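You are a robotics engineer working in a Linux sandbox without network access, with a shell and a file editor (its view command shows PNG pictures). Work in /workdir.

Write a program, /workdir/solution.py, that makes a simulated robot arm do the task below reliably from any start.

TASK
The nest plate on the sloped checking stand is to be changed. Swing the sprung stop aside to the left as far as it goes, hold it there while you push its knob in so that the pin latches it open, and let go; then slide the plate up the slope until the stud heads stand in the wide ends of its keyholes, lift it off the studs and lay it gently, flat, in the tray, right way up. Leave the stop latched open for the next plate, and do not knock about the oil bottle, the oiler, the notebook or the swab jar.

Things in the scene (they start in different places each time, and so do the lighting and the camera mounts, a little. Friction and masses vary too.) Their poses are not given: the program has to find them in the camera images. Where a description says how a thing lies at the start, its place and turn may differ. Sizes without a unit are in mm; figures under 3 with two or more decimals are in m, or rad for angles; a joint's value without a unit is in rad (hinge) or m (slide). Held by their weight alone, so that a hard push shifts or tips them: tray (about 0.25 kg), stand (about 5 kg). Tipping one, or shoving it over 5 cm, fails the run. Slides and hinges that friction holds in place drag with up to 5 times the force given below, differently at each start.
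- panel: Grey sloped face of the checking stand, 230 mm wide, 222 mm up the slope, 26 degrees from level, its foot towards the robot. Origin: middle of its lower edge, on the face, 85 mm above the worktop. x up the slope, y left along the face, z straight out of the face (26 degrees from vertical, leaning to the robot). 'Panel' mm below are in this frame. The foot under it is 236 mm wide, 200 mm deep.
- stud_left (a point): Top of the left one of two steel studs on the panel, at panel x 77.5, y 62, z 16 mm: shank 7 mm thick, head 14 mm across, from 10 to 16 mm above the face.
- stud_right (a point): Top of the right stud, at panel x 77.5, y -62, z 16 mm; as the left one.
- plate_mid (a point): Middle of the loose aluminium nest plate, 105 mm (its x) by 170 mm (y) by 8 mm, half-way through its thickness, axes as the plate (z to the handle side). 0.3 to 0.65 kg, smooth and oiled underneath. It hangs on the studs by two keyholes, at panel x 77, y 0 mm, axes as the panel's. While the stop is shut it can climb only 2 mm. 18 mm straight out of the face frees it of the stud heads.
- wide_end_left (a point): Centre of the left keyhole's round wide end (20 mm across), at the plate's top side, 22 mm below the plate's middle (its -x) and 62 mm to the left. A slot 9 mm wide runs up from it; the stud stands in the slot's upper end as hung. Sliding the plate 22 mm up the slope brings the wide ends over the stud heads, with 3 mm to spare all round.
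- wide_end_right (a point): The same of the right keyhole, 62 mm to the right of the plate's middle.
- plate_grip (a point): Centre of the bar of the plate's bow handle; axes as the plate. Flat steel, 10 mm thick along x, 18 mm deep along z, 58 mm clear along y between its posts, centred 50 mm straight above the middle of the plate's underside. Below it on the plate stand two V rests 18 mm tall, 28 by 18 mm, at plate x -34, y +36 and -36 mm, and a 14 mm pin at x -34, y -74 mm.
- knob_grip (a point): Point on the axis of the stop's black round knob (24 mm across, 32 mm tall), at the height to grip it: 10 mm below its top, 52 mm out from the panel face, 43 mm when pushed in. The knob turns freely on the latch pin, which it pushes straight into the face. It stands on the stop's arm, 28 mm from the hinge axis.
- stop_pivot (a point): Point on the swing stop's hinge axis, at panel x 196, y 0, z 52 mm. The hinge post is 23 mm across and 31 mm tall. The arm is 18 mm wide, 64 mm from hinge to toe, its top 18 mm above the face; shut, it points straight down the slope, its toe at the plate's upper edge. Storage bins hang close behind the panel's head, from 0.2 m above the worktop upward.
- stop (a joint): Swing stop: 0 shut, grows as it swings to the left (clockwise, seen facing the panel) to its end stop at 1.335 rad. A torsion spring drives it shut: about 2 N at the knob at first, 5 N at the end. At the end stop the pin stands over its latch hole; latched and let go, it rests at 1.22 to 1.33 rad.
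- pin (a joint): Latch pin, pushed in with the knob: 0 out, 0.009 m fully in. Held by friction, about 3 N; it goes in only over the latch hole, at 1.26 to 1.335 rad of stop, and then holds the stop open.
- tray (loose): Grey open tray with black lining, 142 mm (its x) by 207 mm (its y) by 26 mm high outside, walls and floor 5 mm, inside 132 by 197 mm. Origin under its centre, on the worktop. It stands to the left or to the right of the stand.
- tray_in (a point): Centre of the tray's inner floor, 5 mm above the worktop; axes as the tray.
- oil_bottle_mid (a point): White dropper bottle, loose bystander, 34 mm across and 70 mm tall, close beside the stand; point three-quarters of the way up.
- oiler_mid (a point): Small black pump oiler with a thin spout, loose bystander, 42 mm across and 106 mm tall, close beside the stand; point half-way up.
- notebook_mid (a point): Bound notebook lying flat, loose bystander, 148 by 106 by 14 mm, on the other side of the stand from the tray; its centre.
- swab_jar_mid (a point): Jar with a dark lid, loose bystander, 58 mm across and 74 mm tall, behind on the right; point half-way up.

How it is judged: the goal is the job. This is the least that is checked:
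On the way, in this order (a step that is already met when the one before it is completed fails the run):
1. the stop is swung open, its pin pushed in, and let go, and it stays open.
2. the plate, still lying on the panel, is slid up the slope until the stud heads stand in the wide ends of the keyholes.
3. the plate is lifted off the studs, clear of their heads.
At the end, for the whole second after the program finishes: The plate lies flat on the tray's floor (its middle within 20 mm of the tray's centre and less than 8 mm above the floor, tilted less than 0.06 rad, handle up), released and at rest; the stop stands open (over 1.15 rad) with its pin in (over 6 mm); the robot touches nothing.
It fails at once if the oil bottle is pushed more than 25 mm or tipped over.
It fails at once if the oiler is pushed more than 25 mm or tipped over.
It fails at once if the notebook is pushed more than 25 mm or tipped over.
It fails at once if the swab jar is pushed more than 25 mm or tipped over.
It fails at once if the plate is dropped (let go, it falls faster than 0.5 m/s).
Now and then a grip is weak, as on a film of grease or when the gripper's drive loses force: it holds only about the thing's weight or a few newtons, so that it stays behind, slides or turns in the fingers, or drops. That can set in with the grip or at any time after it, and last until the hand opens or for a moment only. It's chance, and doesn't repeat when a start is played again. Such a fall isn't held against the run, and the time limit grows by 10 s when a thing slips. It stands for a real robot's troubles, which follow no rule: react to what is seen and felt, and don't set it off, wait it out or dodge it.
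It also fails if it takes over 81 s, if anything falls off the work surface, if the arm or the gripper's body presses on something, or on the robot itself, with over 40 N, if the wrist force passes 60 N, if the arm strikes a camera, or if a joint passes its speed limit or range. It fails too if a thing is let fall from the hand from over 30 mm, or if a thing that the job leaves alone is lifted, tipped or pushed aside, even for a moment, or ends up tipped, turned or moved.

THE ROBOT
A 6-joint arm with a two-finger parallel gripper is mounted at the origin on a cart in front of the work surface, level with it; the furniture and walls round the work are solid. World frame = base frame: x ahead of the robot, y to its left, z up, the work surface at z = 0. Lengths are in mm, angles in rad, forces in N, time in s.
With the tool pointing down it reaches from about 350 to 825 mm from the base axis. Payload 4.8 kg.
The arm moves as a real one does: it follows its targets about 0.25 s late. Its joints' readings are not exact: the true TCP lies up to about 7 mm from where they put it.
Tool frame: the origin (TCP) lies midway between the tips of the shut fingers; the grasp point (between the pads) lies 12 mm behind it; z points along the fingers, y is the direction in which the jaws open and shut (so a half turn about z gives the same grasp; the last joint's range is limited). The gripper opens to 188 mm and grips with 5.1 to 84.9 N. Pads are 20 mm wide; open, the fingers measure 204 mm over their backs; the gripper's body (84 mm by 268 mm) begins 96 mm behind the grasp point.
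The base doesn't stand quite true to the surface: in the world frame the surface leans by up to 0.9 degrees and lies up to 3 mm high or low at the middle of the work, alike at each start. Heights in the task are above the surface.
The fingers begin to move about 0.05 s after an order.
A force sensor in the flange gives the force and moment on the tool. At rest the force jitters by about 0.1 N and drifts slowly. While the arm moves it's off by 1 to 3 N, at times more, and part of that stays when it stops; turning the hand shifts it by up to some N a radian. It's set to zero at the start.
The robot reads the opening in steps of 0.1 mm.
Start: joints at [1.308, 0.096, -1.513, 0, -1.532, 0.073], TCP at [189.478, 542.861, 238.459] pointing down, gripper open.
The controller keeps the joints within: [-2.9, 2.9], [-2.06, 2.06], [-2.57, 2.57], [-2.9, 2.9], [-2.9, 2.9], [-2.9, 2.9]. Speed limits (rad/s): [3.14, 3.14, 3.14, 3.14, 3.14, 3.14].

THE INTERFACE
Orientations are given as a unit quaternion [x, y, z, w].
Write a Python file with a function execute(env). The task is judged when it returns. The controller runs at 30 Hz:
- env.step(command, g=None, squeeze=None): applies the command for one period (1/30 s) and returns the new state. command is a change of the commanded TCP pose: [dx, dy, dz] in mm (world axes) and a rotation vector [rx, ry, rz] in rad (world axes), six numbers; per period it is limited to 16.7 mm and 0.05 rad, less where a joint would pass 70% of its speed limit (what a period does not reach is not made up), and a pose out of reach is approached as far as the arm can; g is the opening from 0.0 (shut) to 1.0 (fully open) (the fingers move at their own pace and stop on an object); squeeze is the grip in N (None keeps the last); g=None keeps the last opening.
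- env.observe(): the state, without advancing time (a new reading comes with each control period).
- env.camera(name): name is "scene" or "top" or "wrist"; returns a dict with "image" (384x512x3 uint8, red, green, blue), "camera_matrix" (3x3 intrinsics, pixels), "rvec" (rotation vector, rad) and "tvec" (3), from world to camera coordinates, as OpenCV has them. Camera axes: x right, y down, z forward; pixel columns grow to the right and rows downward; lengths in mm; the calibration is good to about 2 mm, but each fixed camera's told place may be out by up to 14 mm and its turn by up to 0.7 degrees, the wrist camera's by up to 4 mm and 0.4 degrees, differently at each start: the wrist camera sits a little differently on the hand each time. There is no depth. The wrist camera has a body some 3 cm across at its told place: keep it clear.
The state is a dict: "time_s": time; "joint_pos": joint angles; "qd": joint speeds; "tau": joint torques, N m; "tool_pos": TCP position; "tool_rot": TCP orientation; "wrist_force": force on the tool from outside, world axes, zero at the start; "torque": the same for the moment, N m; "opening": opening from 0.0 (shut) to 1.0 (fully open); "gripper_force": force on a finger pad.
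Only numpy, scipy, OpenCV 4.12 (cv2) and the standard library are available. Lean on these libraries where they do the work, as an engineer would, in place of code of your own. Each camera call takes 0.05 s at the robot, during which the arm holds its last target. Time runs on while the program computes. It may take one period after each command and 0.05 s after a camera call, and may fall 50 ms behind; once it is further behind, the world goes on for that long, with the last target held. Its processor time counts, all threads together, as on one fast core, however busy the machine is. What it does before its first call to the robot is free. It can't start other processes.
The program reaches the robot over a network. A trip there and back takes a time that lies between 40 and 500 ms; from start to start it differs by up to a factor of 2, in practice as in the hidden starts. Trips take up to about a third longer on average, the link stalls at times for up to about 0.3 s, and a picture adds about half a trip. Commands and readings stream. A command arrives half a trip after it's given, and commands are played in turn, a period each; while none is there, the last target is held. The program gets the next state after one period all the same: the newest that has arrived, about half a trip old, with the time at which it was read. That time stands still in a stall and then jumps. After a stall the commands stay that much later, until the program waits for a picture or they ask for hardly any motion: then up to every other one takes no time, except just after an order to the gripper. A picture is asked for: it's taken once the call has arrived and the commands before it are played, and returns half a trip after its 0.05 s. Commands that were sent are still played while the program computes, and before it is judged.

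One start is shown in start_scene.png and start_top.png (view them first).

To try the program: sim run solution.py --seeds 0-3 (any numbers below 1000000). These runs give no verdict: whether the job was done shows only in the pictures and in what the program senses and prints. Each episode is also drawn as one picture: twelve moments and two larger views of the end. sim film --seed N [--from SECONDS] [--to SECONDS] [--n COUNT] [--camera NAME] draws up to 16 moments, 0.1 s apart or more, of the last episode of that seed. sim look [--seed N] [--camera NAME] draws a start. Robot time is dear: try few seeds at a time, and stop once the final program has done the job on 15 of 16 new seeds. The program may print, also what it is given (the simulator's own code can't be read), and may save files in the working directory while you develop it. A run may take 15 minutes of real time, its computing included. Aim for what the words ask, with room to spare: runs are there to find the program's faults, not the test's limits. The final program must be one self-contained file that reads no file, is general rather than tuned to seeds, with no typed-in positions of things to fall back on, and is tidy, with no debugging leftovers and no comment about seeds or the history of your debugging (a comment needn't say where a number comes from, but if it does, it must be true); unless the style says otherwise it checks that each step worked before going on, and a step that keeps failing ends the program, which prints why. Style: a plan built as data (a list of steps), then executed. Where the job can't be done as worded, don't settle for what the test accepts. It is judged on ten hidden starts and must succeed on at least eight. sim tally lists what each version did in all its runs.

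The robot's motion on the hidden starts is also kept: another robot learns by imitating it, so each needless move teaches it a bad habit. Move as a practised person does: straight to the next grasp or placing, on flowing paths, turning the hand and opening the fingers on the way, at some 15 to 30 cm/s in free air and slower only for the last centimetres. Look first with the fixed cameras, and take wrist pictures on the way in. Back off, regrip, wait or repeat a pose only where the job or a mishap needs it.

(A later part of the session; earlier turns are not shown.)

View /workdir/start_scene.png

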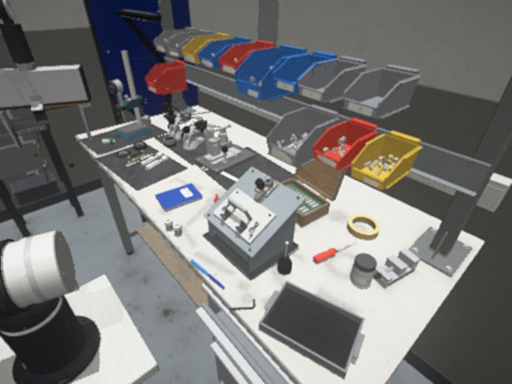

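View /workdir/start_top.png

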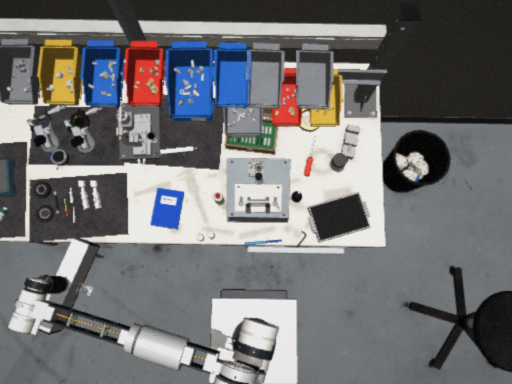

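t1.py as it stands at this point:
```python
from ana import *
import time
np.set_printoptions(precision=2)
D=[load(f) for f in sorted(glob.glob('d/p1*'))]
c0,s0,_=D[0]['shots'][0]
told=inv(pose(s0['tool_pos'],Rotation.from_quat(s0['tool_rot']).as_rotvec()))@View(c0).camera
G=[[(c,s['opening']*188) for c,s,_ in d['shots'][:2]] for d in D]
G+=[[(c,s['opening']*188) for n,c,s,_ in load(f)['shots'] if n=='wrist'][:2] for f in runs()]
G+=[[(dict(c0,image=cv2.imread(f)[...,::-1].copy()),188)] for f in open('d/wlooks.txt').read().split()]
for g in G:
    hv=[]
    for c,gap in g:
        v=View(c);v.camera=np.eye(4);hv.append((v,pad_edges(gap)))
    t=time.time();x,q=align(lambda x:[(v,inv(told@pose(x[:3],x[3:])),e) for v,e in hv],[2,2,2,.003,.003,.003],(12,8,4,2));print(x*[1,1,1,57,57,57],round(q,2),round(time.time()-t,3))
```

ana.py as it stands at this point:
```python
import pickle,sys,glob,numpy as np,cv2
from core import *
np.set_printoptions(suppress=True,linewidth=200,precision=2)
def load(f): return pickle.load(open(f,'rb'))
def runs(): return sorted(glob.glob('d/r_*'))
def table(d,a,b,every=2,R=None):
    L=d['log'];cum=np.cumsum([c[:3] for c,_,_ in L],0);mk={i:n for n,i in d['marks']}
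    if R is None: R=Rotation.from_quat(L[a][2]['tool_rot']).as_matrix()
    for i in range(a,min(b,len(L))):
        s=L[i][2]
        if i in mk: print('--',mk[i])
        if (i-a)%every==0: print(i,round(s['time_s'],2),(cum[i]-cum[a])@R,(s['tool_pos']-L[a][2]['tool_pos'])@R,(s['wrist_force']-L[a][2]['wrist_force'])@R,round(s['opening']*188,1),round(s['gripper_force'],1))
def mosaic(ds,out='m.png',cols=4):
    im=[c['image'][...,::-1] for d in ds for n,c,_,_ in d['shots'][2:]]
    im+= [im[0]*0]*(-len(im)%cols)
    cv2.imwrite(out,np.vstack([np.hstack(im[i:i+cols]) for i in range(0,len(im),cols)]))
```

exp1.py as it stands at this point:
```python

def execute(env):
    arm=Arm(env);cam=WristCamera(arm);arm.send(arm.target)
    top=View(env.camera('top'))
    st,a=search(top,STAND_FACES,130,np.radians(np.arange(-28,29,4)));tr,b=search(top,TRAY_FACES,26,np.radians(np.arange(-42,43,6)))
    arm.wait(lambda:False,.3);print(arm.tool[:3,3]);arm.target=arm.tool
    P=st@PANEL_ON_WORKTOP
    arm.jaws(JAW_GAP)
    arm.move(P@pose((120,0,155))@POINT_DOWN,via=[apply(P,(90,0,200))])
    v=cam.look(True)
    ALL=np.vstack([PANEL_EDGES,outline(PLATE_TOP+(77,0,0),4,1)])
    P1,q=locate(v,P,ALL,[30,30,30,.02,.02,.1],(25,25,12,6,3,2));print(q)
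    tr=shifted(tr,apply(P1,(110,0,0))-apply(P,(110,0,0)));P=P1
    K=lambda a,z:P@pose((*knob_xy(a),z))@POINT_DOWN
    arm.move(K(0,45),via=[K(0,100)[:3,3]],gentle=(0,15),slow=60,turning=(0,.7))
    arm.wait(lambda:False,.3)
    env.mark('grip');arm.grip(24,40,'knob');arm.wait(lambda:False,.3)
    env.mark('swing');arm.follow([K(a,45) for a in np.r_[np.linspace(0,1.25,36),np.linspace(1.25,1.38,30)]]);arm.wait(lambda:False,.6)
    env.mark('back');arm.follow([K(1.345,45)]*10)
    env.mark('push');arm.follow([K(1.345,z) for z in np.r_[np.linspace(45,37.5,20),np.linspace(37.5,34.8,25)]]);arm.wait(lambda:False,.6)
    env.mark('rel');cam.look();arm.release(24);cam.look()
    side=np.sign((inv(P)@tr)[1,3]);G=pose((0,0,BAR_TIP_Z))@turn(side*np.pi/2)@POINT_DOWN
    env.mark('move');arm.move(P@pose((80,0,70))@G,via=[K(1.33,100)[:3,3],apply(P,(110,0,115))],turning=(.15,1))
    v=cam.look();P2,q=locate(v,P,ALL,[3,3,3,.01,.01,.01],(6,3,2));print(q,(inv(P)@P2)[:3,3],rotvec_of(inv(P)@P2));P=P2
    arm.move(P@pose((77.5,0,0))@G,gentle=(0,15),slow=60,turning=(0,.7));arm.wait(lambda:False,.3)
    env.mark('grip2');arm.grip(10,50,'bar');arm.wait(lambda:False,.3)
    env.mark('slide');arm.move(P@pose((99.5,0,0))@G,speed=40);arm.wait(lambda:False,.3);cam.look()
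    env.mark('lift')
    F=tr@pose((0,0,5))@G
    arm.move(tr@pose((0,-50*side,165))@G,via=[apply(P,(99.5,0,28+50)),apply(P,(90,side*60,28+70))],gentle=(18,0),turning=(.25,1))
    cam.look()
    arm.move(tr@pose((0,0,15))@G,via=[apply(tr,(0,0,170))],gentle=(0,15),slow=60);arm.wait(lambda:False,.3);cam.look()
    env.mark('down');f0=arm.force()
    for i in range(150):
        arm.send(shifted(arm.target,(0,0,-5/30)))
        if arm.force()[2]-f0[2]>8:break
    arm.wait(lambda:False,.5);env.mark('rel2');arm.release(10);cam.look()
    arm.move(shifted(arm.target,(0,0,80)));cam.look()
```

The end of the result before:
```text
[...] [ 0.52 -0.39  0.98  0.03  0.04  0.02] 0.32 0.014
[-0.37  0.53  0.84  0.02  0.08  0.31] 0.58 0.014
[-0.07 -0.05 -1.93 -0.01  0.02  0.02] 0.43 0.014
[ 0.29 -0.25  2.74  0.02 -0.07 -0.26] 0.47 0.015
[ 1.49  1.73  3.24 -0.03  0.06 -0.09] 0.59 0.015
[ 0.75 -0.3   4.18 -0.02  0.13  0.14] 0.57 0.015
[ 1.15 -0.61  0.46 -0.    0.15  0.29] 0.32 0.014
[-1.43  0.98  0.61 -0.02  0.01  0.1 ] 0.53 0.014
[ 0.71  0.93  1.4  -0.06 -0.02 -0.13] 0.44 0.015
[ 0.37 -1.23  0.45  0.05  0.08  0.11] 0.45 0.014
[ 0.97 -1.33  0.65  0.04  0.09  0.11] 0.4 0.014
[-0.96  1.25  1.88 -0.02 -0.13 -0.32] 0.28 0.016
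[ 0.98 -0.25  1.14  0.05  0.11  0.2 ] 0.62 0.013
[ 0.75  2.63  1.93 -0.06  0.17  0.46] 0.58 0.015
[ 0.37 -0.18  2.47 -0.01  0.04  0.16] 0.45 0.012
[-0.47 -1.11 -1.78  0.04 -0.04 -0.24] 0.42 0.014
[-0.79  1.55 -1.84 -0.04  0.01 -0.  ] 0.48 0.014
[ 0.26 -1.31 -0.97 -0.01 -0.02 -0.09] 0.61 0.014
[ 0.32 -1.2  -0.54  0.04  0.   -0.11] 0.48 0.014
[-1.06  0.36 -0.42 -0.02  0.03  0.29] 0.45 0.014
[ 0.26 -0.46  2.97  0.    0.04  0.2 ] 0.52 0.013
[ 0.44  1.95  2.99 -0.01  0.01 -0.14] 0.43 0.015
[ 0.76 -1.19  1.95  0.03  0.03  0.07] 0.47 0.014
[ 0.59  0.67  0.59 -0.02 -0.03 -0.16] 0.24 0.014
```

```bash
cd /workdir; sed -i 's/else 2.5, side) for/else 2.5, -side) for/' core.py; python3 t1.py
```

```text
[-0.95  0.7   1.83  0.    0.11  0.11] 0.96 0.031
[ 1.87 -0.64  0.31  0.04  0.09  0.18] 0.97 0.03
[-0.96 -1.59 -1.06 -0.03 -0.1  -0.12] 0.97 0.03
[ 1.92 -0.61  0.26  0.04  0.08  0.18] 0.98 0.03
[-0.99 -1.5  -1.03  0.   -0.1  -0.12] 0.93 0.029
[-0.76  0.77  1.62  0.08  0.06  0.16] 0.98 0.018
[-0.89  1.94  1.55 -0.03 -0.06  0.01] 0.98 0.018
[-1.24 -0.09 -1.37 -0.05  0.    0.19] 0.99 0.019
[-0.93 -0.46  3.15  0.03 -0.06 -0.08] 0.96 0.02
[ 2.11  4.05 -0.11 -0.13  0.14  0.2 ] 0.98 0.018
[ 1.8  -0.85 -0.03 -0.06  0.13  0.28] 1.0 0.017
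[ 0.39 -2.13  0.38  0.07  0.04 -0.06] 1.0 0.02
[-2.89  1.37 -1.07 -0.07 -0.12  0.02] 0.99 0.018
[ 0.89  2.77 -0.73 -0.17  0.01 -0.02] 0.98 0.018
[-1.16 -1.56  1.39  0.    0.08  0.32] 0.99 0.019
[-0.48 -0.83 -1.87 -0.1   0.06  0.17] 0.95 0.02
[-3.28  2.63  1.14 -0.05 -0.17 -0.23] 0.99 0.018
[ 0.1   0.83  2.01 -0.03  0.02 -0.14] 0.95 0.018
[-0.48  4.35  0.63 -0.12  0.   -0.14] 0.98 0.018
[ 0.75 -1.43 -0.1  -0.   -0.04  0.01] 0.99 0.019
[-0.85  0.49 -2.8   0.05 -0.03 -0.16] 0.64 0.018
[-1.89  1.68 -1.37 -0.12  0.    0.15] 1.0 0.018
[ 0.22  0.35 -2.5  -0.16 -0.   -0.04] 0.98 0.018
[-1.23 -1.19  0.79 -0.01 -0.01 -0.08] 0.97 0.019
[-2.18  2.26  0.55 -0.01 -0.01  0.17] 0.99 0.018
[ 1.75  0.98 -2.88 -0.04  0.15  0.2 ] 0.99 0.018
[-0.58  2.28  3.46  0.08 -0.06 -0.04] 0.99 0.017
[ 0.72  0.34  0.25 -0.11  0.05  0.13] 0.99 0.017
[-0.59  3.25  1.66 -0.12 -0.05 -0.13] 1.0 0.018
```

```bash
cd /workdir; python3 - <<'E'
s=open('exp1.py').read()
s=s.replace("arm.send(arm.target)\n","arm.send(shifted(arm.target,(0,0,.3)))\n")
s=s.replace("arm.follow([K(a,45) for a in np.r_[np.linspace(0,1.25,36),np.linspace(1.25,1.38,30)]]);arm.wait(lambda:False,.6)","""arm.follow([K(a,45) for a in np.linspace(0,1.335,36)])
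    tg=P[:3,:3]@[np.sin(1.335),np.cos(1.335),0];E=lambda t,z:shifted(K(1.335,z),tg*t)
    arm.wait(lambda:False,.7);env.mark('over');arm.follow([E(t,45) for t in np.linspace(0,5,20)]);arm.wait(lambda:False,.7)""")
s=s.replace("env.mark('back');arm.follow([K(1.345,45)]*10)","cam.look()")
s=s.replace("[K(1.345,z) for z in np.r_[np.linspace(45,37.5,20),np.linspace(37.5,34.8,25)]]","[E(5,z) for z in np.linspace(45,31,36)]")
s=s.replace("env.mark('rel');cam.look();arm.release(24);cam.look()","cam.look();env.mark('unload');arm.follow([E(5-t*4,31+t*5) for t in np.linspace(0,1,8)]);arm.wait(lambda:False,.3);env.mark('rel');arm.release(24);cam.look()")
s=s.replace("speed=40);arm.wait(lambda:False,.3);cam.look()","speed=40);arm.wait(lambda:False,.9);cam.look()\n    if abs((inv(P)@arm.tool)[0,3]-99.5)>2.5: return")
open('exp2.py','w').write(s)
E
rm d/r_*; cat core.py exp2.py wrap.py > dev.py; sim run dev.py --seeds 2-3
cat >> ana.py <<'E'
def ptable(d,a,b,every=3):
    """command and reading in the tool frame at index a"""
    L=d['log'];cum=np.array([189.478,542.861,238.459])+np.cumsum([c[:3] for c,_,_ in L],0);mk={i:n for n,i in d['marks']}
    R=Rotation.from_quat(L[a][2]['tool_rot']).as_matrix()
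    for i in range(a,min(b,len(L))):
        s=L[i][2]
        if i in mk: print('--',mk[i])
        if (i-a)%every==0: print(i,round(s['time_s'],2),(cum[i]-cum[a])@R,(s['tool_pos']-cum[a])@R,((s['wrist_force']-L[a][2]['wrist_force'])@R).round(1),round(s['opening']*188,1),round(s['gripper_force'],1))
E
python3 -c "
from ana import *
ds=[load(f) for f in runs()]
for d in ds:
  m=dict(d['marks']);print(m)
  table(d,0,12,2,np.eye(3));ptable(d,m['grip']+4,m['move'],4);ptable(d,m['grip2']+4,m.get('lift',9999)+30,4)
  if 'down' in m: ptable(d,m['down']+4,9999,5)
mosaic(ds)"
```

View /workdir/m.png

```text
seed 2: ran (27.87 s, 0.26 s of it while the program computed)
  peaks (forces smoothed over 0.04 s; joint_speed as a share of its limit): {'wrist_N': 35.63, 'joint_speed': 0.42}
  printed:
    [188.59957453 543.40763385 237.82891795]
    mount [-1.0121e+00 -1.5303e+00 -9.8880e-01 -3.0000e-04 -1.6000e-03 -2.2000e-03] 0.9769230769230769
    0.9836734693877551
    0.9543147208121827 [ 1.43777228  0.71028112 -0.16349606] [-0.00224292  0.00182369 -0.00641399]
    d/r_1799214111271.pkl
seed 3: stopped at 21.27 s: the force at the wrist passed 60 N (21.27 s, 0.3 s of it while the program computed)
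  peaks (forces smoothed over 0.04 s; joint_speed as a share of its limit): {'wrist_N': 61.24, 'joint_speed': 0.37}
  printed:
    [188.5568842  543.43658238 237.78271864]
    mount [-9.489e-01  7.216e-01  1.807e+00  1.000e-04  2.000e-03  1.900e-03] 0.9346153846153846
    0.45849802371541504
    0.3397129186602871 [ 0.91103471 -0.79032406 -5.21275686] [-0.00290062 -0.01125069 -0.0023062 ]
    d/r_1799214104103.pkl
seed 2 drawn, picture: /workdir/pics/film_11_2.png
seed 3 drawn, picture: /workdir/pics/film_11_3.png
2 run
{'grip': 137, 'swing': 156, 'over': 213, 'push': 254, 'unload': 308, 'rel': 325, 'move': 332, 'grip2': 419, 'slide': 439, 'lift': 484}
0 0.17 [0. 0. 0.] [0. 0. 0.] [0. 0. 0.] 188.0 0.0
2 0.65 [0. 0. 0.] [ 0.47 -0.62  0.33] [ 0.23 -0.67 -0.55] 188.0 0.0
4 0.73 [0. 0. 0.] [ 1.1  -1.11  1.01] [ 1.04 -0.87 -1.34] 188.0 0.0
6 0.79 [0. 0. 0.] [ 1.6  -1.47  1.58] [ 0.02 -0.38 -1.5 ] 188.0 0.0
8 0.86 [0. 0. 0.] [ 2.06 -1.76  2.12] [ 0.59 -0.38 -1.49] 188.0 0.0
10 0.93 [ 0.63 -1.41  0.17] [ 2.48 -2.01  2.57] [ 0.71 -0.81 -1.54] 188.0 0.0
141 5.59 [0. 0. 0.] [ 2.76 -2.52 -2.92] [0. 0. 0.] 45.6 0.0
145 5.72 [0. 0. 0.] [ 3.82 -8.76 -2.75] [  1.4 -22.  -11.5] 23.8 10.5
149 5.86 [0. 0. 0.] [ 4.29 -7.31 -2.54] [ 1.2 -9.1 -6.2] 23.0 39.9
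153 5.98 [0. 0. 0.] [ 4.3  -7.3  -2.54] [ 1.3 -9.6 -6.7] 23.0 39.9
-- swing
157 6.12 [ 0.03 -1.07  0.  ] [ 4.32 -7.29 -2.54] [ 1.  -9.6 -6.6] 23.0 39.9
161 6.25 [ 0.54 -5.3   0.01] [ 4.31 -7.3  -2.54] [ 1.  -9.3 -6.7] 23.0 39.9
165 6.38 [ 1.69 -9.41  0.02] [ 4.32 -7.26 -2.55] [  1.5 -10.2  -6.3] 23.0 39.9
169 6.52 [  3.46 -13.3    0.03] [ 4.41 -7.6  -2.54] [ 0.2 -7.  -7.2] 23.0 39.9
173 6.65 [  5.79 -16.87   0.05] [ 4.62 -8.29 -2.47] [ -0.7  -3.  -11.4] 23.0 39.9
177 6.78 [  8.64 -20.05   0.07] [ 4.85 -8.72 -2.3 ] [ -3.    0.2 -19.6] 23.0 39.9
181 6.92 [ 11.94 -22.76   0.09] [ 5.31 -8.79 -2.22] [ -6.6   0.  -23. ] 23.0 40.0
185 7.05 [ 15.61 -24.93   0.11] [ 5.87 -9.24 -2.14] [-10.2   2.5 -25.8] 23.0 40.0
189 7.18 [ 19.57 -26.52   0.13] [  7.48 -10.29  -1.36] [ -8.9   5.4 -19. ] 23.0 39.9
193 7.32 [ 21.63 -27.09   0.14] [  9.81 -12.59  -0.37] [-11.6   5.2 -18.1] 23.0 39.9
197 7.44 [ 21.63 -27.09   0.14] [ 12.19 -14.88   0.63] [-11.5   4.6 -14.4] 23.0 39.9
201 7.58 [ 21.63 -27.09   0.14] [ 14.16 -16.51   1.47] [-10.5   5.3 -12.5] 23.0 39.9
205 7.72 [ 21.63 -27.09   0.14] [ 14.89 -17.29   1.73] [-11.2   4.  -13.1] 23.0 39.9
209 7.86 [ 21.63 -27.09   0.14] [ 15.22 -17.61   1.84] [-11.3   3.7 -12.7] 23.0 39.9
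-- over
213 7.97 [ 21.63 -27.09   0.14] [ 15.29 -17.71   1.89] [-11.2   3.4 -12. ] 23.0 39.9
217 8.12 [ 22.66 -27.32   0.14] [ 15.33 -17.75   1.89] [-11.3   4.2 -12.6] 23.0 39.9
221 8.25 [ 23.68 -27.56   0.15] [ 15.39 -17.83   1.9 ] [-11.6   3.5 -12.6] 23.0 39.9
225 8.38 [ 24.71 -27.8    0.15] [ 15.53 -17.99   1.92] [-12.6   4.1 -14.4] 23.0 39.9
229 8.51 [ 25.73 -28.04   0.16] [ 16.   -18.41   2.11] [-12.3   4.1 -11.5] 23.0 39.9
233 8.65 [ 26.5  -28.22   0.16] [ 16.79 -19.05   2.4 ] [-12.1   3.2 -12.2] 23.0 39.9
237 8.79 [ 26.5  -28.22   0.16] [ 17.58 -21.05   2.42] [-13.1   1.8 -14.2] 23.0 39.9
241 8.93 [ 26.5  -28.22   0.16] [ 18.34 -21.47   2.8 ] [-11.4   2.5 -10. ] 23.0 39.9
245 9.05 [ 26.5  -28.22   0.16] [ 18.54 -21.57   2.83] [-12.8   1.8 -11.4] 23.0 39.9
249 9.18 [ 26.5  -28.22   0.16] [ 18.65 -21.69   2.83] [-13.    1.7 -12. ] 23.0 39.9
253 9.32 [ 26.5  -28.22   0.16] [ 18.69 -21.73   2.84] [-13.3   2.  -12.3] 23.0 39.9
-- push
257 9.68 [ 26.5  -28.22   1.36] [ 18.69 -21.73   2.85] [-13.2   2.2 -12.4] 23.0 39.9
261 9.8 [ 26.49 -28.22   2.96] [ 18.69 -21.74   2.86] [-13.3   1.9 -13.3] 23.0 39.9
265 9.93 [ 26.48 -28.22   4.56] [ 18.85 -21.76   3.03] [-12.5   2.  -16. ] 23.0 39.9
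269 10.07 [ 26.48 -28.21   6.16] [ 19.24 -21.77   3.36] [-10.9   0.8 -17.3] 23.0 39.9
273 10.2 [ 26.47 -28.21   7.76] [ 19.5  -21.77   3.54] [-11.9   1.3 -22.8] 23.0 40.0
277 10.34 [ 26.46 -28.21   9.36] [ 21.29 -21.84   4.57] [-10.2   1.2 -21.8] 23.0 40.0
281 10.47 [ 26.45 -28.21  10.96] [ 22.28 -21.83   5.12] [-10.9   0.3 -26.1] 23.0 40.0
285 10.6 [ 26.45 -28.21  12.56] [ 23.63 -21.85   5.89] [ -9.1  -0.1 -27.5] 23.0 40.0
289 10.73 [ 26.44 -28.2   14.16] [ 24.86 -21.83   6.6 ] [ -8.4   0.7 -29.6] 23.0 40.0
293 10.88 [ 26.44 -28.2   14.16] [ 26.21 -21.79   7.39] [ -7.7   0.2 -32.9] 23.0 40.0
297 11.0 [ 26.44 -28.2   14.16] [ 27.14 -21.76   7.85] [ -7.2  -0.2 -32.6] 23.0 40.0
301 11.08 [ 26.44 -28.2   14.16] [ 27.37 -21.76   7.95] [ -7.5  -0.3 -32.2] 23.0 40.0
305 11.28 [ 26.44 -28.2   14.16] [ 27.62 -21.73   8.07] [ -8.   -0.1 -32.6] 23.0 40.0
-- unload
309 11.62 [ 25.89 -28.07  13.44] [ 27.7  -21.74   8.11] [ -8.4  -0.3 -32.3] 23.0 40.0
313 11.75 [ 23.67 -27.56  10.58] [ 27.7  -21.75   8.1 ] [ -8.5   0.1 -32.3] 23.0 40.0
317 11.89 [ 22.57 -27.3    9.14] [ 27.7  -21.74   8.1 ] [ -8.3  -0.3 -32.2] 23.0 40.0
321 12.01 [ 22.57 -27.3    9.14] [ 27.72 -21.75   8.06] [ -7.6   0.1 -30.3] 23.0 40.0
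-- rel
325 12.15 [ 22.57 -27.3    9.14] [ 26.88 -21.77   7.81] [ -2.9   1.  -17.8] 23.0 39.9
329 12.28 [ 22.57 -27.3    9.14] [ 26.55 -21.77   7.76] [ -0.2   1.3 -13.8] 23.0 39.9
423 15.86 [0. 0. 0.] [-0.01 -0.63 -1.48] [0. 0. 0.] 46.0 0.4
427 16.0 [0. 0. 0.] [  0.04 -10.98  -3.04] [  0.9 -17.2  -3.1] 21.8 8.4
431 16.12 [0. 0. 0.] [ -0.22 -14.51  -4.55] [  1.5 -13.2  -0.4] 9.7 50.0
435 16.26 [0. 0. 0.] [ -0.2  -14.56  -4.51] [  0.9 -13.4  -4.7] 9.7 50.0
-- slide
439 16.39 [-0.   -0.52  0.  ] [ -0.19 -14.54  -4.48] [  0.8 -13.1  -5. ] 9.7 50.0
443 16.52 [-0.01 -5.7   0.  ] [ -0.2  -14.54  -4.49] [  0.7 -13.1  -4.6] 9.7 50.0
447 16.65 [ -0.01 -11.     0.  ] [ -0.21 -14.54  -4.47] [  0.6 -12.1  -6.3] 9.7 50.0
451 16.79 [ -0.02 -16.3    0.01] [ -0.21 -14.81  -4.17] [ 0.1 -6.8 -9.5] 9.7 50.0
455 16.93 [ -0.03 -21.48   0.01] [ -0.22 -15.65  -3.24] [ -1.2  -4.  -11.5] 9.8 50.1
459 17.05 [ -0.03 -22.     0.01] [ -0.22 -16.09  -2.58] [ -1.4  -1.2 -16.2] 9.8 50.0
463 17.19 [ -0.03 -22.     0.01] [ -0.18 -16.44  -2.53] [ -1.9   8.2 -25.6] 9.8 49.9
467 17.32 [ -0.03 -22.     0.01] [  0.02 -17.95  -2.48] [ -1.2  11.  -27.3] 9.8 49.9
471 17.45 [ -0.03 -22.     0.01] [  0.14 -18.63  -2.15] [ -1.6  10.6 -25.2] 9.8 49.9
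475 17.6 [ -0.03 -22.     0.01] [  0.17 -18.88  -2.02] [ -1.7  10.7 -25.4] 9.8 49.9
479 17.73 [ -0.03 -22.     0.01] [  0.17 -18.92  -2.02] [ -1.5  11.3 -25.9] 9.8 49.9
483 17.87 [ -0.03 -22.     0.01] [  0.18 -18.93  -2.02] [ -1.6  11.9 -26.4] 9.8 49.9
-- lift
487 18.21 [  0.06 -21.99  -5.08] [  0.22 -19.15  -1.91] [ -1.5   8.8 -23. ] 9.8 50.0
491 18.33 [  0.33 -21.95 -10.37] [  0.22 -19.15  -1.92] [ -1.3   8.2 -21.1] 9.8 50.0
495 18.46 [  0.83 -21.87 -15.65] [  0.21 -19.09  -1.92] [ -0.8   4.2 -17.9] 9.8 50.0
499 18.6 [  1.94 -21.7  -22.91] [  0.31 -17.31  -2.93] [-0.6 -0.1  5.5] 9.7 50.0
503 18.73 [  7.69 -20.81 -40.36] [  0.11 -15.18  -5.34] [-0.3 -1.4 24.7] 9.7 50.0
507 18.87 [ 29.82 -17.34 -59.91] [-0.15 -8.64 -9.19] [-0.3  5.8 31.6] 9.8 50.0
511 19.0 [ 63.99 -16.26 -62.63] [  1.6    1.96 -16.61] [-4.7 17.3 37.5] 9.8 50.1
{'grip': 136, 'swing': 156, 'over': 213, 'push': 254, 'unload': 308, 'rel': 325, 'move': 333, 'grip2': 419, 'slide': 440, 'lift': 485, 'down': 596, 'rel2': 655}
0 0.22 [0. 0. 0.] [0. 0. 0.] [0. 0. 0.] 188.0 0.0
2 0.74 [0. 0. 0.] [ 0.52 -0.74  0.4 ] [ 0.12  0.63 -0.47] 188.0 0.0
4 0.81 [0. 0. 0.] [ 1.16 -1.16  1.1 ] [0.21 0.14 0.66] 188.0 0.0
6 0.88 [0. 0. 0.] [ 1.67 -1.55  1.72] [ 0.16 -0.33 -0.19] 188.0 0.0
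8 0.93 [0. 0. 0.] [ 2.08 -1.78  2.17] [-0.72 -0.5  -0.31] 188.0 0.0
10 0.99 [ 0.69 -1.4   0.17] [ 2.42 -1.98  2.53] [ 0.08 -0.09 -0.09] 188.0 0.0
140 5.66 [0. 0. 0.] [ 1.96  0.26 -3.15] [0. 0. 0.] 46.0 0.0
144 5.79 [0. 0. 0.] [ 2.29  0.17 -2.21] [-0.1  0.  -0.3] 31.1 0.0
148 5.92 [0. 0. 0.] [ 2.24 -0.21 -2.01] [-0.7 -0.3 -6.4] 23.0 40.0
152 6.07 [0. 0. 0.] [ 2.24 -0.2  -1.95] [-0.2 -0.8 -8.1] 23.0 40.0
-- swing
156 6.18 [0. 0. 0.] [ 2.25 -0.21 -1.94] [-0.4 -0.9 -8.2] 23.0 40.0
160 6.33 [ 0.32 -4.26 -0.  ] [ 2.27 -0.2  -1.96] [-0.2 -0.7 -8.2] 23.0 40.0
164 6.45 [ 1.29 -8.41 -0.01] [ 2.25 -0.21 -1.94] [-0.4 -0.6 -8.8] 23.0 40.0
168 6.59 [  2.87 -12.38  -0.01] [ 2.27 -0.44 -1.88] [ -0.8   0.7 -10.4] 23.0 40.0
172 6.72 [  5.04 -16.05  -0.  ] [ 2.39 -1.56 -1.81] [ -1.2   2.8 -10.3] 23.0 40.0
176 6.86 [  7.75 -19.35   0.  ] [ 2.82 -5.06 -1.49] [ -1.9   3.  -11.5] 23.0 40.0
180 6.99 [ 10.92 -22.21   0.01] [ 3.57 -8.7  -1.32] [ -1.9   3.9 -12. ] 23.0 40.0
184 7.13 [ 14.49 -24.55   0.02] [  4.6  -12.17  -0.54] [ -0.6   4.5 -11.2] 23.0 40.0
188 7.26 [ 18.37 -26.31   0.04] [  6.48 -15.12  -0.23] [ -4.3   3.9 -13.8] 23.0 40.0
192 7.39 [ 21.44 -27.24   0.05] [  8.99 -18.1   -0.07] [ -6.8   2.3 -16.2] 23.0 40.0
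196 7.53 [ 21.44 -27.24   0.05] [ 11.92 -20.99   0.07] [ -8.1   2.7 -18.4] 23.0 40.0
200 7.65 [ 21.44 -27.24   0.05] [ 14.54 -23.02   0.14] [ -9.6   1.  -19. ] 23.0 40.0
204 7.8 [ 21.44 -27.24   0.05] [ 16.8  -24.47   0.18] [ -9.   -0.4 -18.5] 23.0 40.0
208 7.92 [ 21.44 -27.24   0.05] [ 17.63 -24.97   0.2 ] [ -8.6  -0.1 -18.1] 23.0 40.0
212 8.06 [ 21.44 -27.24   0.05] [ 17.97 -25.18   0.22] [ -7.9   0.  -18.4] 23.0 40.0
-- over
216 8.2 [ 22.21 -27.43   0.05] [ 18.09 -25.23   0.22] [ -7.8  -0.  -18.5] 23.0 40.0
220 8.32 [ 23.23 -27.67   0.05] [ 18.13 -25.25   0.23] [ -8.2  -0.1 -18.3] 23.0 40.0
224 8.47 [ 24.25 -27.92   0.06] [ 18.51 -25.42   0.25] [ -7.7   0.2 -18. ] 23.0 40.0
228 8.6 [ 25.28 -28.17   0.06] [ 19.3  -25.79   0.33] [ -8.3   0.5 -17.6] 23.0 40.0
232 8.72 [ 26.3  -28.41   0.06] [ 20.02 -26.14   0.44] [ -8.    0.5 -16.5] 23.0 40.0
236 8.86 [ 26.3  -28.41   0.06] [ 20.9  -26.52   0.69] [ -7.2   0.6 -15.8] 23.0 40.0
240 9.0 [ 26.3  -28.41   0.06] [ 21.65 -26.95   1.33] [ -5.3   0.9 -10.9] 23.0 40.0
244 9.12 [ 26.3  -28.41   0.06] [ 21.95 -27.02   1.58] [ -5.7   1.3 -10.7] 23.0 40.0
248 9.25 [ 26.3  -28.41   0.06] [ 22.21 -27.11   1.61] [ -6.    1.2 -10.8] 23.0 40.0
252 9.4 [ 26.3  -28.41   0.06] [ 22.33 -27.15   1.61] [ -6.1   1.  -11.1] 23.0 40.0
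-- push
256 9.89 [ 26.3  -28.41   0.86] [ 22.39 -27.17   1.61] [ -6.2   0.9 -11.1] 23.0 40.0
260 10.03 [ 26.29 -28.42   2.46] [ 22.39 -27.17   1.61] [ -6.    1.1 -11.8] 23.0 40.0
264 10.17 [ 26.28 -28.42   4.06] [ 22.29 -27.15   1.89] [ -5.8   1.3 -11.2] 23.0 40.0
268 10.28 [ 26.28 -28.42   5.66] [ 21.91 -27.05   2.61] [ -5.5   1.2 -11.1] 23.0 40.0
272 10.43 [ 26.27 -28.42   7.26] [ 21.61 -26.94   3.71] [ -5.3   1.2 -11.3] 23.0 40.0
276 10.54 [ 26.27 -28.42   8.86] [ 21.69 -26.93   4.81] [ -5.9   1.  -11.3] 23.0 40.0
280 10.7 [ 26.26 -28.43  10.46] [ 21.9  -26.99   6.4 ] [ -4.9   0.4 -10.9] 23.0 40.0
284 10.82 [ 26.25 -28.43  12.06] [ 22.33 -27.12   7.62] [ -6.2   1.2 -13.6] 23.0 40.0
288 10.95 [ 26.25 -28.43  13.66] [ 23.29 -27.33   7.82] [ -6.4   0.2 -21.2] 23.0 40.0
292 11.1 [ 26.25 -28.43  14.06] [ 24.52 -27.55   8.07] [ -6.5  -1.9 -30.3] 23.0 40.0
296 11.22 [ 26.25 -28.43  14.06] [ 24.81 -27.54   8.15] [ -8.2  -1.6 -33.1] 23.0 40.0
300 11.36 [ 26.25 -28.43  14.06] [ 24.98 -27.55   8.18] [ -9.7  -1.8 -34.3] 23.0 40.0
304 11.5 [ 26.25 -28.43  14.06] [ 25.06 -27.54   8.18] [-10.2  -1.6 -34.7] 23.0 40.0
-- unload
308 11.89 [ 26.25 -28.43  14.06] [ 26.54 -27.29   9.11] [ -6.6  -1.6 -30.3] 23.0 40.0
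312 12.02 [ 24.03 -27.89  11.2 ] [ 26.54 -27.3    9.11] [ -6.5  -1.7 -30.5] 23.0 40.0
316 12.16 [ 22.38 -27.49   9.05] [ 26.54 -27.29   9.12] [ -6.5  -1.6 -30.5] 23.0 40.0
320 12.29 [ 22.38 -27.49   9.05] [ 26.54 -27.3    9.09] [ -6.4  -1.6 -29.4] 23.0 40.0
324 12.43 [ 22.38 -27.49   9.05] [ 25.76 -27.24   8.92] [ -5.8  -0.  -22. ] 23.0 40.0
-- rel
328 12.57 [ 22.38 -27.49   9.05] [ 24.69 -26.99   8.85] [ -5.5   0.3 -18.8] 23.0 40.0
332 12.7 [ 22.38 -27.49   9.05] [ 22.45 -30.16  11.36] [-2.7 -1.2  0.7] 34.5 0.0
423 16.24 [0. 0. 0.] [ 0.1   0.12 -1.79] [0. 0. 0.] 46.1 0.0
427 16.38 [0. 0. 0.] [ 0.06  0.16 -0.68] [ 0.7 -0.6 -0.6] 31.1 0.0
431 16.52 [0. 0. 0.] [-0.14 -0.57 -0.32] [ 1.6 -4.4 -7.7] 9.5 50.0
435 16.65 [0. 0. 0.] [-0.15 -0.58 -0.32] [ 1.6 -4.2 -6.4] 9.5 50.0
439 16.78 [0. 0. 0.] [-0.2  -0.58 -0.19] [ 0.3 -3.  -1.9] 9.8 21.3
-- slide
443 16.79 [0.   4.37 0.  ] [-0.19 -0.58 -0.18] [ 0.4 -2.6 -1.6] 9.8 21.2
447 17.06 [0.01 9.67 0.01] [-0.23 -0.58  0.09] [ 0.2 -2.8 -2.5] 9.8 21.1
451 17.18 [ 0.01 14.98  0.01] [-0.21 -0.6   0.55] [ 0.1 -3.2 -2.8] 9.8 21.1
455 17.31 [ 0.02 20.28  0.02] [ 0.25 -0.71  2.42] [ 1.1 -5.5 -2.8] 9.8 21.1
459 17.46 [ 0.02 22.    0.02] [-0.27  4.28  2.42] [ 1.  -4.5  3.3] 9.8 21.1
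463 17.57 [ 0.02 22.    0.02] [-0.17 10.39  1.36] [ 0.8 -3.8  2. ] 9.8 21.1
467 17.72 [ 0.02 22.    0.02] [-0.06 16.82  0.59] [ 0.6 -4.   1.8] 9.8 21.1
471 17.85 [ 0.02 22.    0.02] [-0.01 20.1   0.29] [ 0.5 -4.   1.5] 9.8 21.1
475 17.99 [ 0.02 22.    0.02] [ 0.02 21.44  0.2 ] [ 0.8 -4.3  1.5] 9.8 21.1
479 18.11 [ 0.02 22.    0.02] [ 0.02 21.94  0.11] [ 0.9 -4.   1.6] 9.8 21.1
483 18.25 [ 0.02 22.    0.02] [-0.01 22.17  0.06] [ 1.1 -3.4  1.2] 9.8 21.1
-- lift
487 18.65 [ 0.07 22.   -3.72] [-0.02 22.28 -0.08] [ 1.4 -3.1  1.5] 9.8 21.1
491 18.79 [ 0.3  21.97 -8.99] [-0.01 22.26 -0.1 ] [ 1.2 -2.5  1.2] 9.8 21.1
495 18.93 [  0.73  21.9  -14.25] [ 0.19 21.75 -0.6 ] [ 1.2 -2.   2.3] 9.9 21.1
499 18.97 [  1.49  21.79 -20.01] [ 0.39 21.17 -1.07] [ 1.8 -2.7  2.6] 9.9 21.1
503 19.19 [  5.19  21.22 -34.47] [ 1.39 20.12 -7.98] [ 1.  -3.4  5.5] 9.7 50.0
507 19.32 [ 21.16  18.69 -55.68] [  1.4   21.4  -11.87] [ 1.  -2.6  5. ] 9.7 50.0
511 19.46 [ 54.1   17.79 -61.37] [  1.76  21.29 -15.73] [ 0.9 -2.5  6.8] 9.7 50.0
600 23.07 [0. 0. 0.] [-0.11 -0.15 -1.28] [0. 0. 0.] 9.7 50.0
605 23.25 [-0.   -0.    0.83] [ 0.01 -0.08 -0.85] [ 0.1  0.  -0.3] 9.7 50.0
610 23.41 [-0.   -0.    1.67] [ 0.02 -0.09 -0.21] [ 0.2 -0.3  0. ] 9.7 50.0
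615 23.57 [-0.  -0.   2.5] [ 0.04 -0.08  0.58] [-0.3 -0.2 -0.3] 9.7 50.0
620 23.75 [-0.   -0.    3.33] [ 0.04 -0.07  1.44] [-0.3  0.1 -0.3] 9.7 50.0
625 23.91 [-0.   -0.    4.17] [0.12 0.01 2.02] [-0.6 -0.2 -1.8] 9.7 50.0
630 24.08 [-0. -0.  5.] [0.27 0.26 2.56] [-0.6  0.5 -3.5] 9.7 50.0
635 24.24 [-0.   -0.    5.83] [0.37 0.49 3.  ] [-0.6  1.  -5.4] 9.7 50.1
640 24.42 [-0.  -0.   6.5] [0.34 0.84 3.45] [-1.9  0.8 -9.1] 9.7 50.2
645 24.57 [-0.  -0.   6.5] [0.32 1.05 3.69] [ -2.    0.5 -13.6] 9.7 50.3
650 24.74 [-0.  -0.   6.5] [0.34 1.04 3.69] [ -2.5  -0.4 -16. ] 9.7 50.3
-- rel2
655 24.91 [-0.  -0.   6.5] [0.33 1.06 3.7 ] [ -2.6  -0.8 -16.5] 9.7 50.2
660 25.06 [-0.  -0.   6.5] [0.33 1.05 3.71] [ -3.   -0.6 -16.6] 9.7 50.2
665 25.62 [-0.   -0.    5.84] [ 0.64 -0.14  6.74] [-0.2  0.1 -4.9] 46.0 0.0
670 25.78 [ 0.    0.   -8.49] [ 0.44 -0.3   6.73] [ 0.2  0.5 -4.9] 46.0 0.0
675 25.96 [  0.02   0.01 -40.88] [-0.93 -1.34  6.72] [-0.   0.8 -5.7] 46.0 0.0
680 26.13 [  0.03   0.02 -66.5 ] [-3.7  -3.45 -3.27] [-0.  -0.4 -3.6] 46.0 0.0
```

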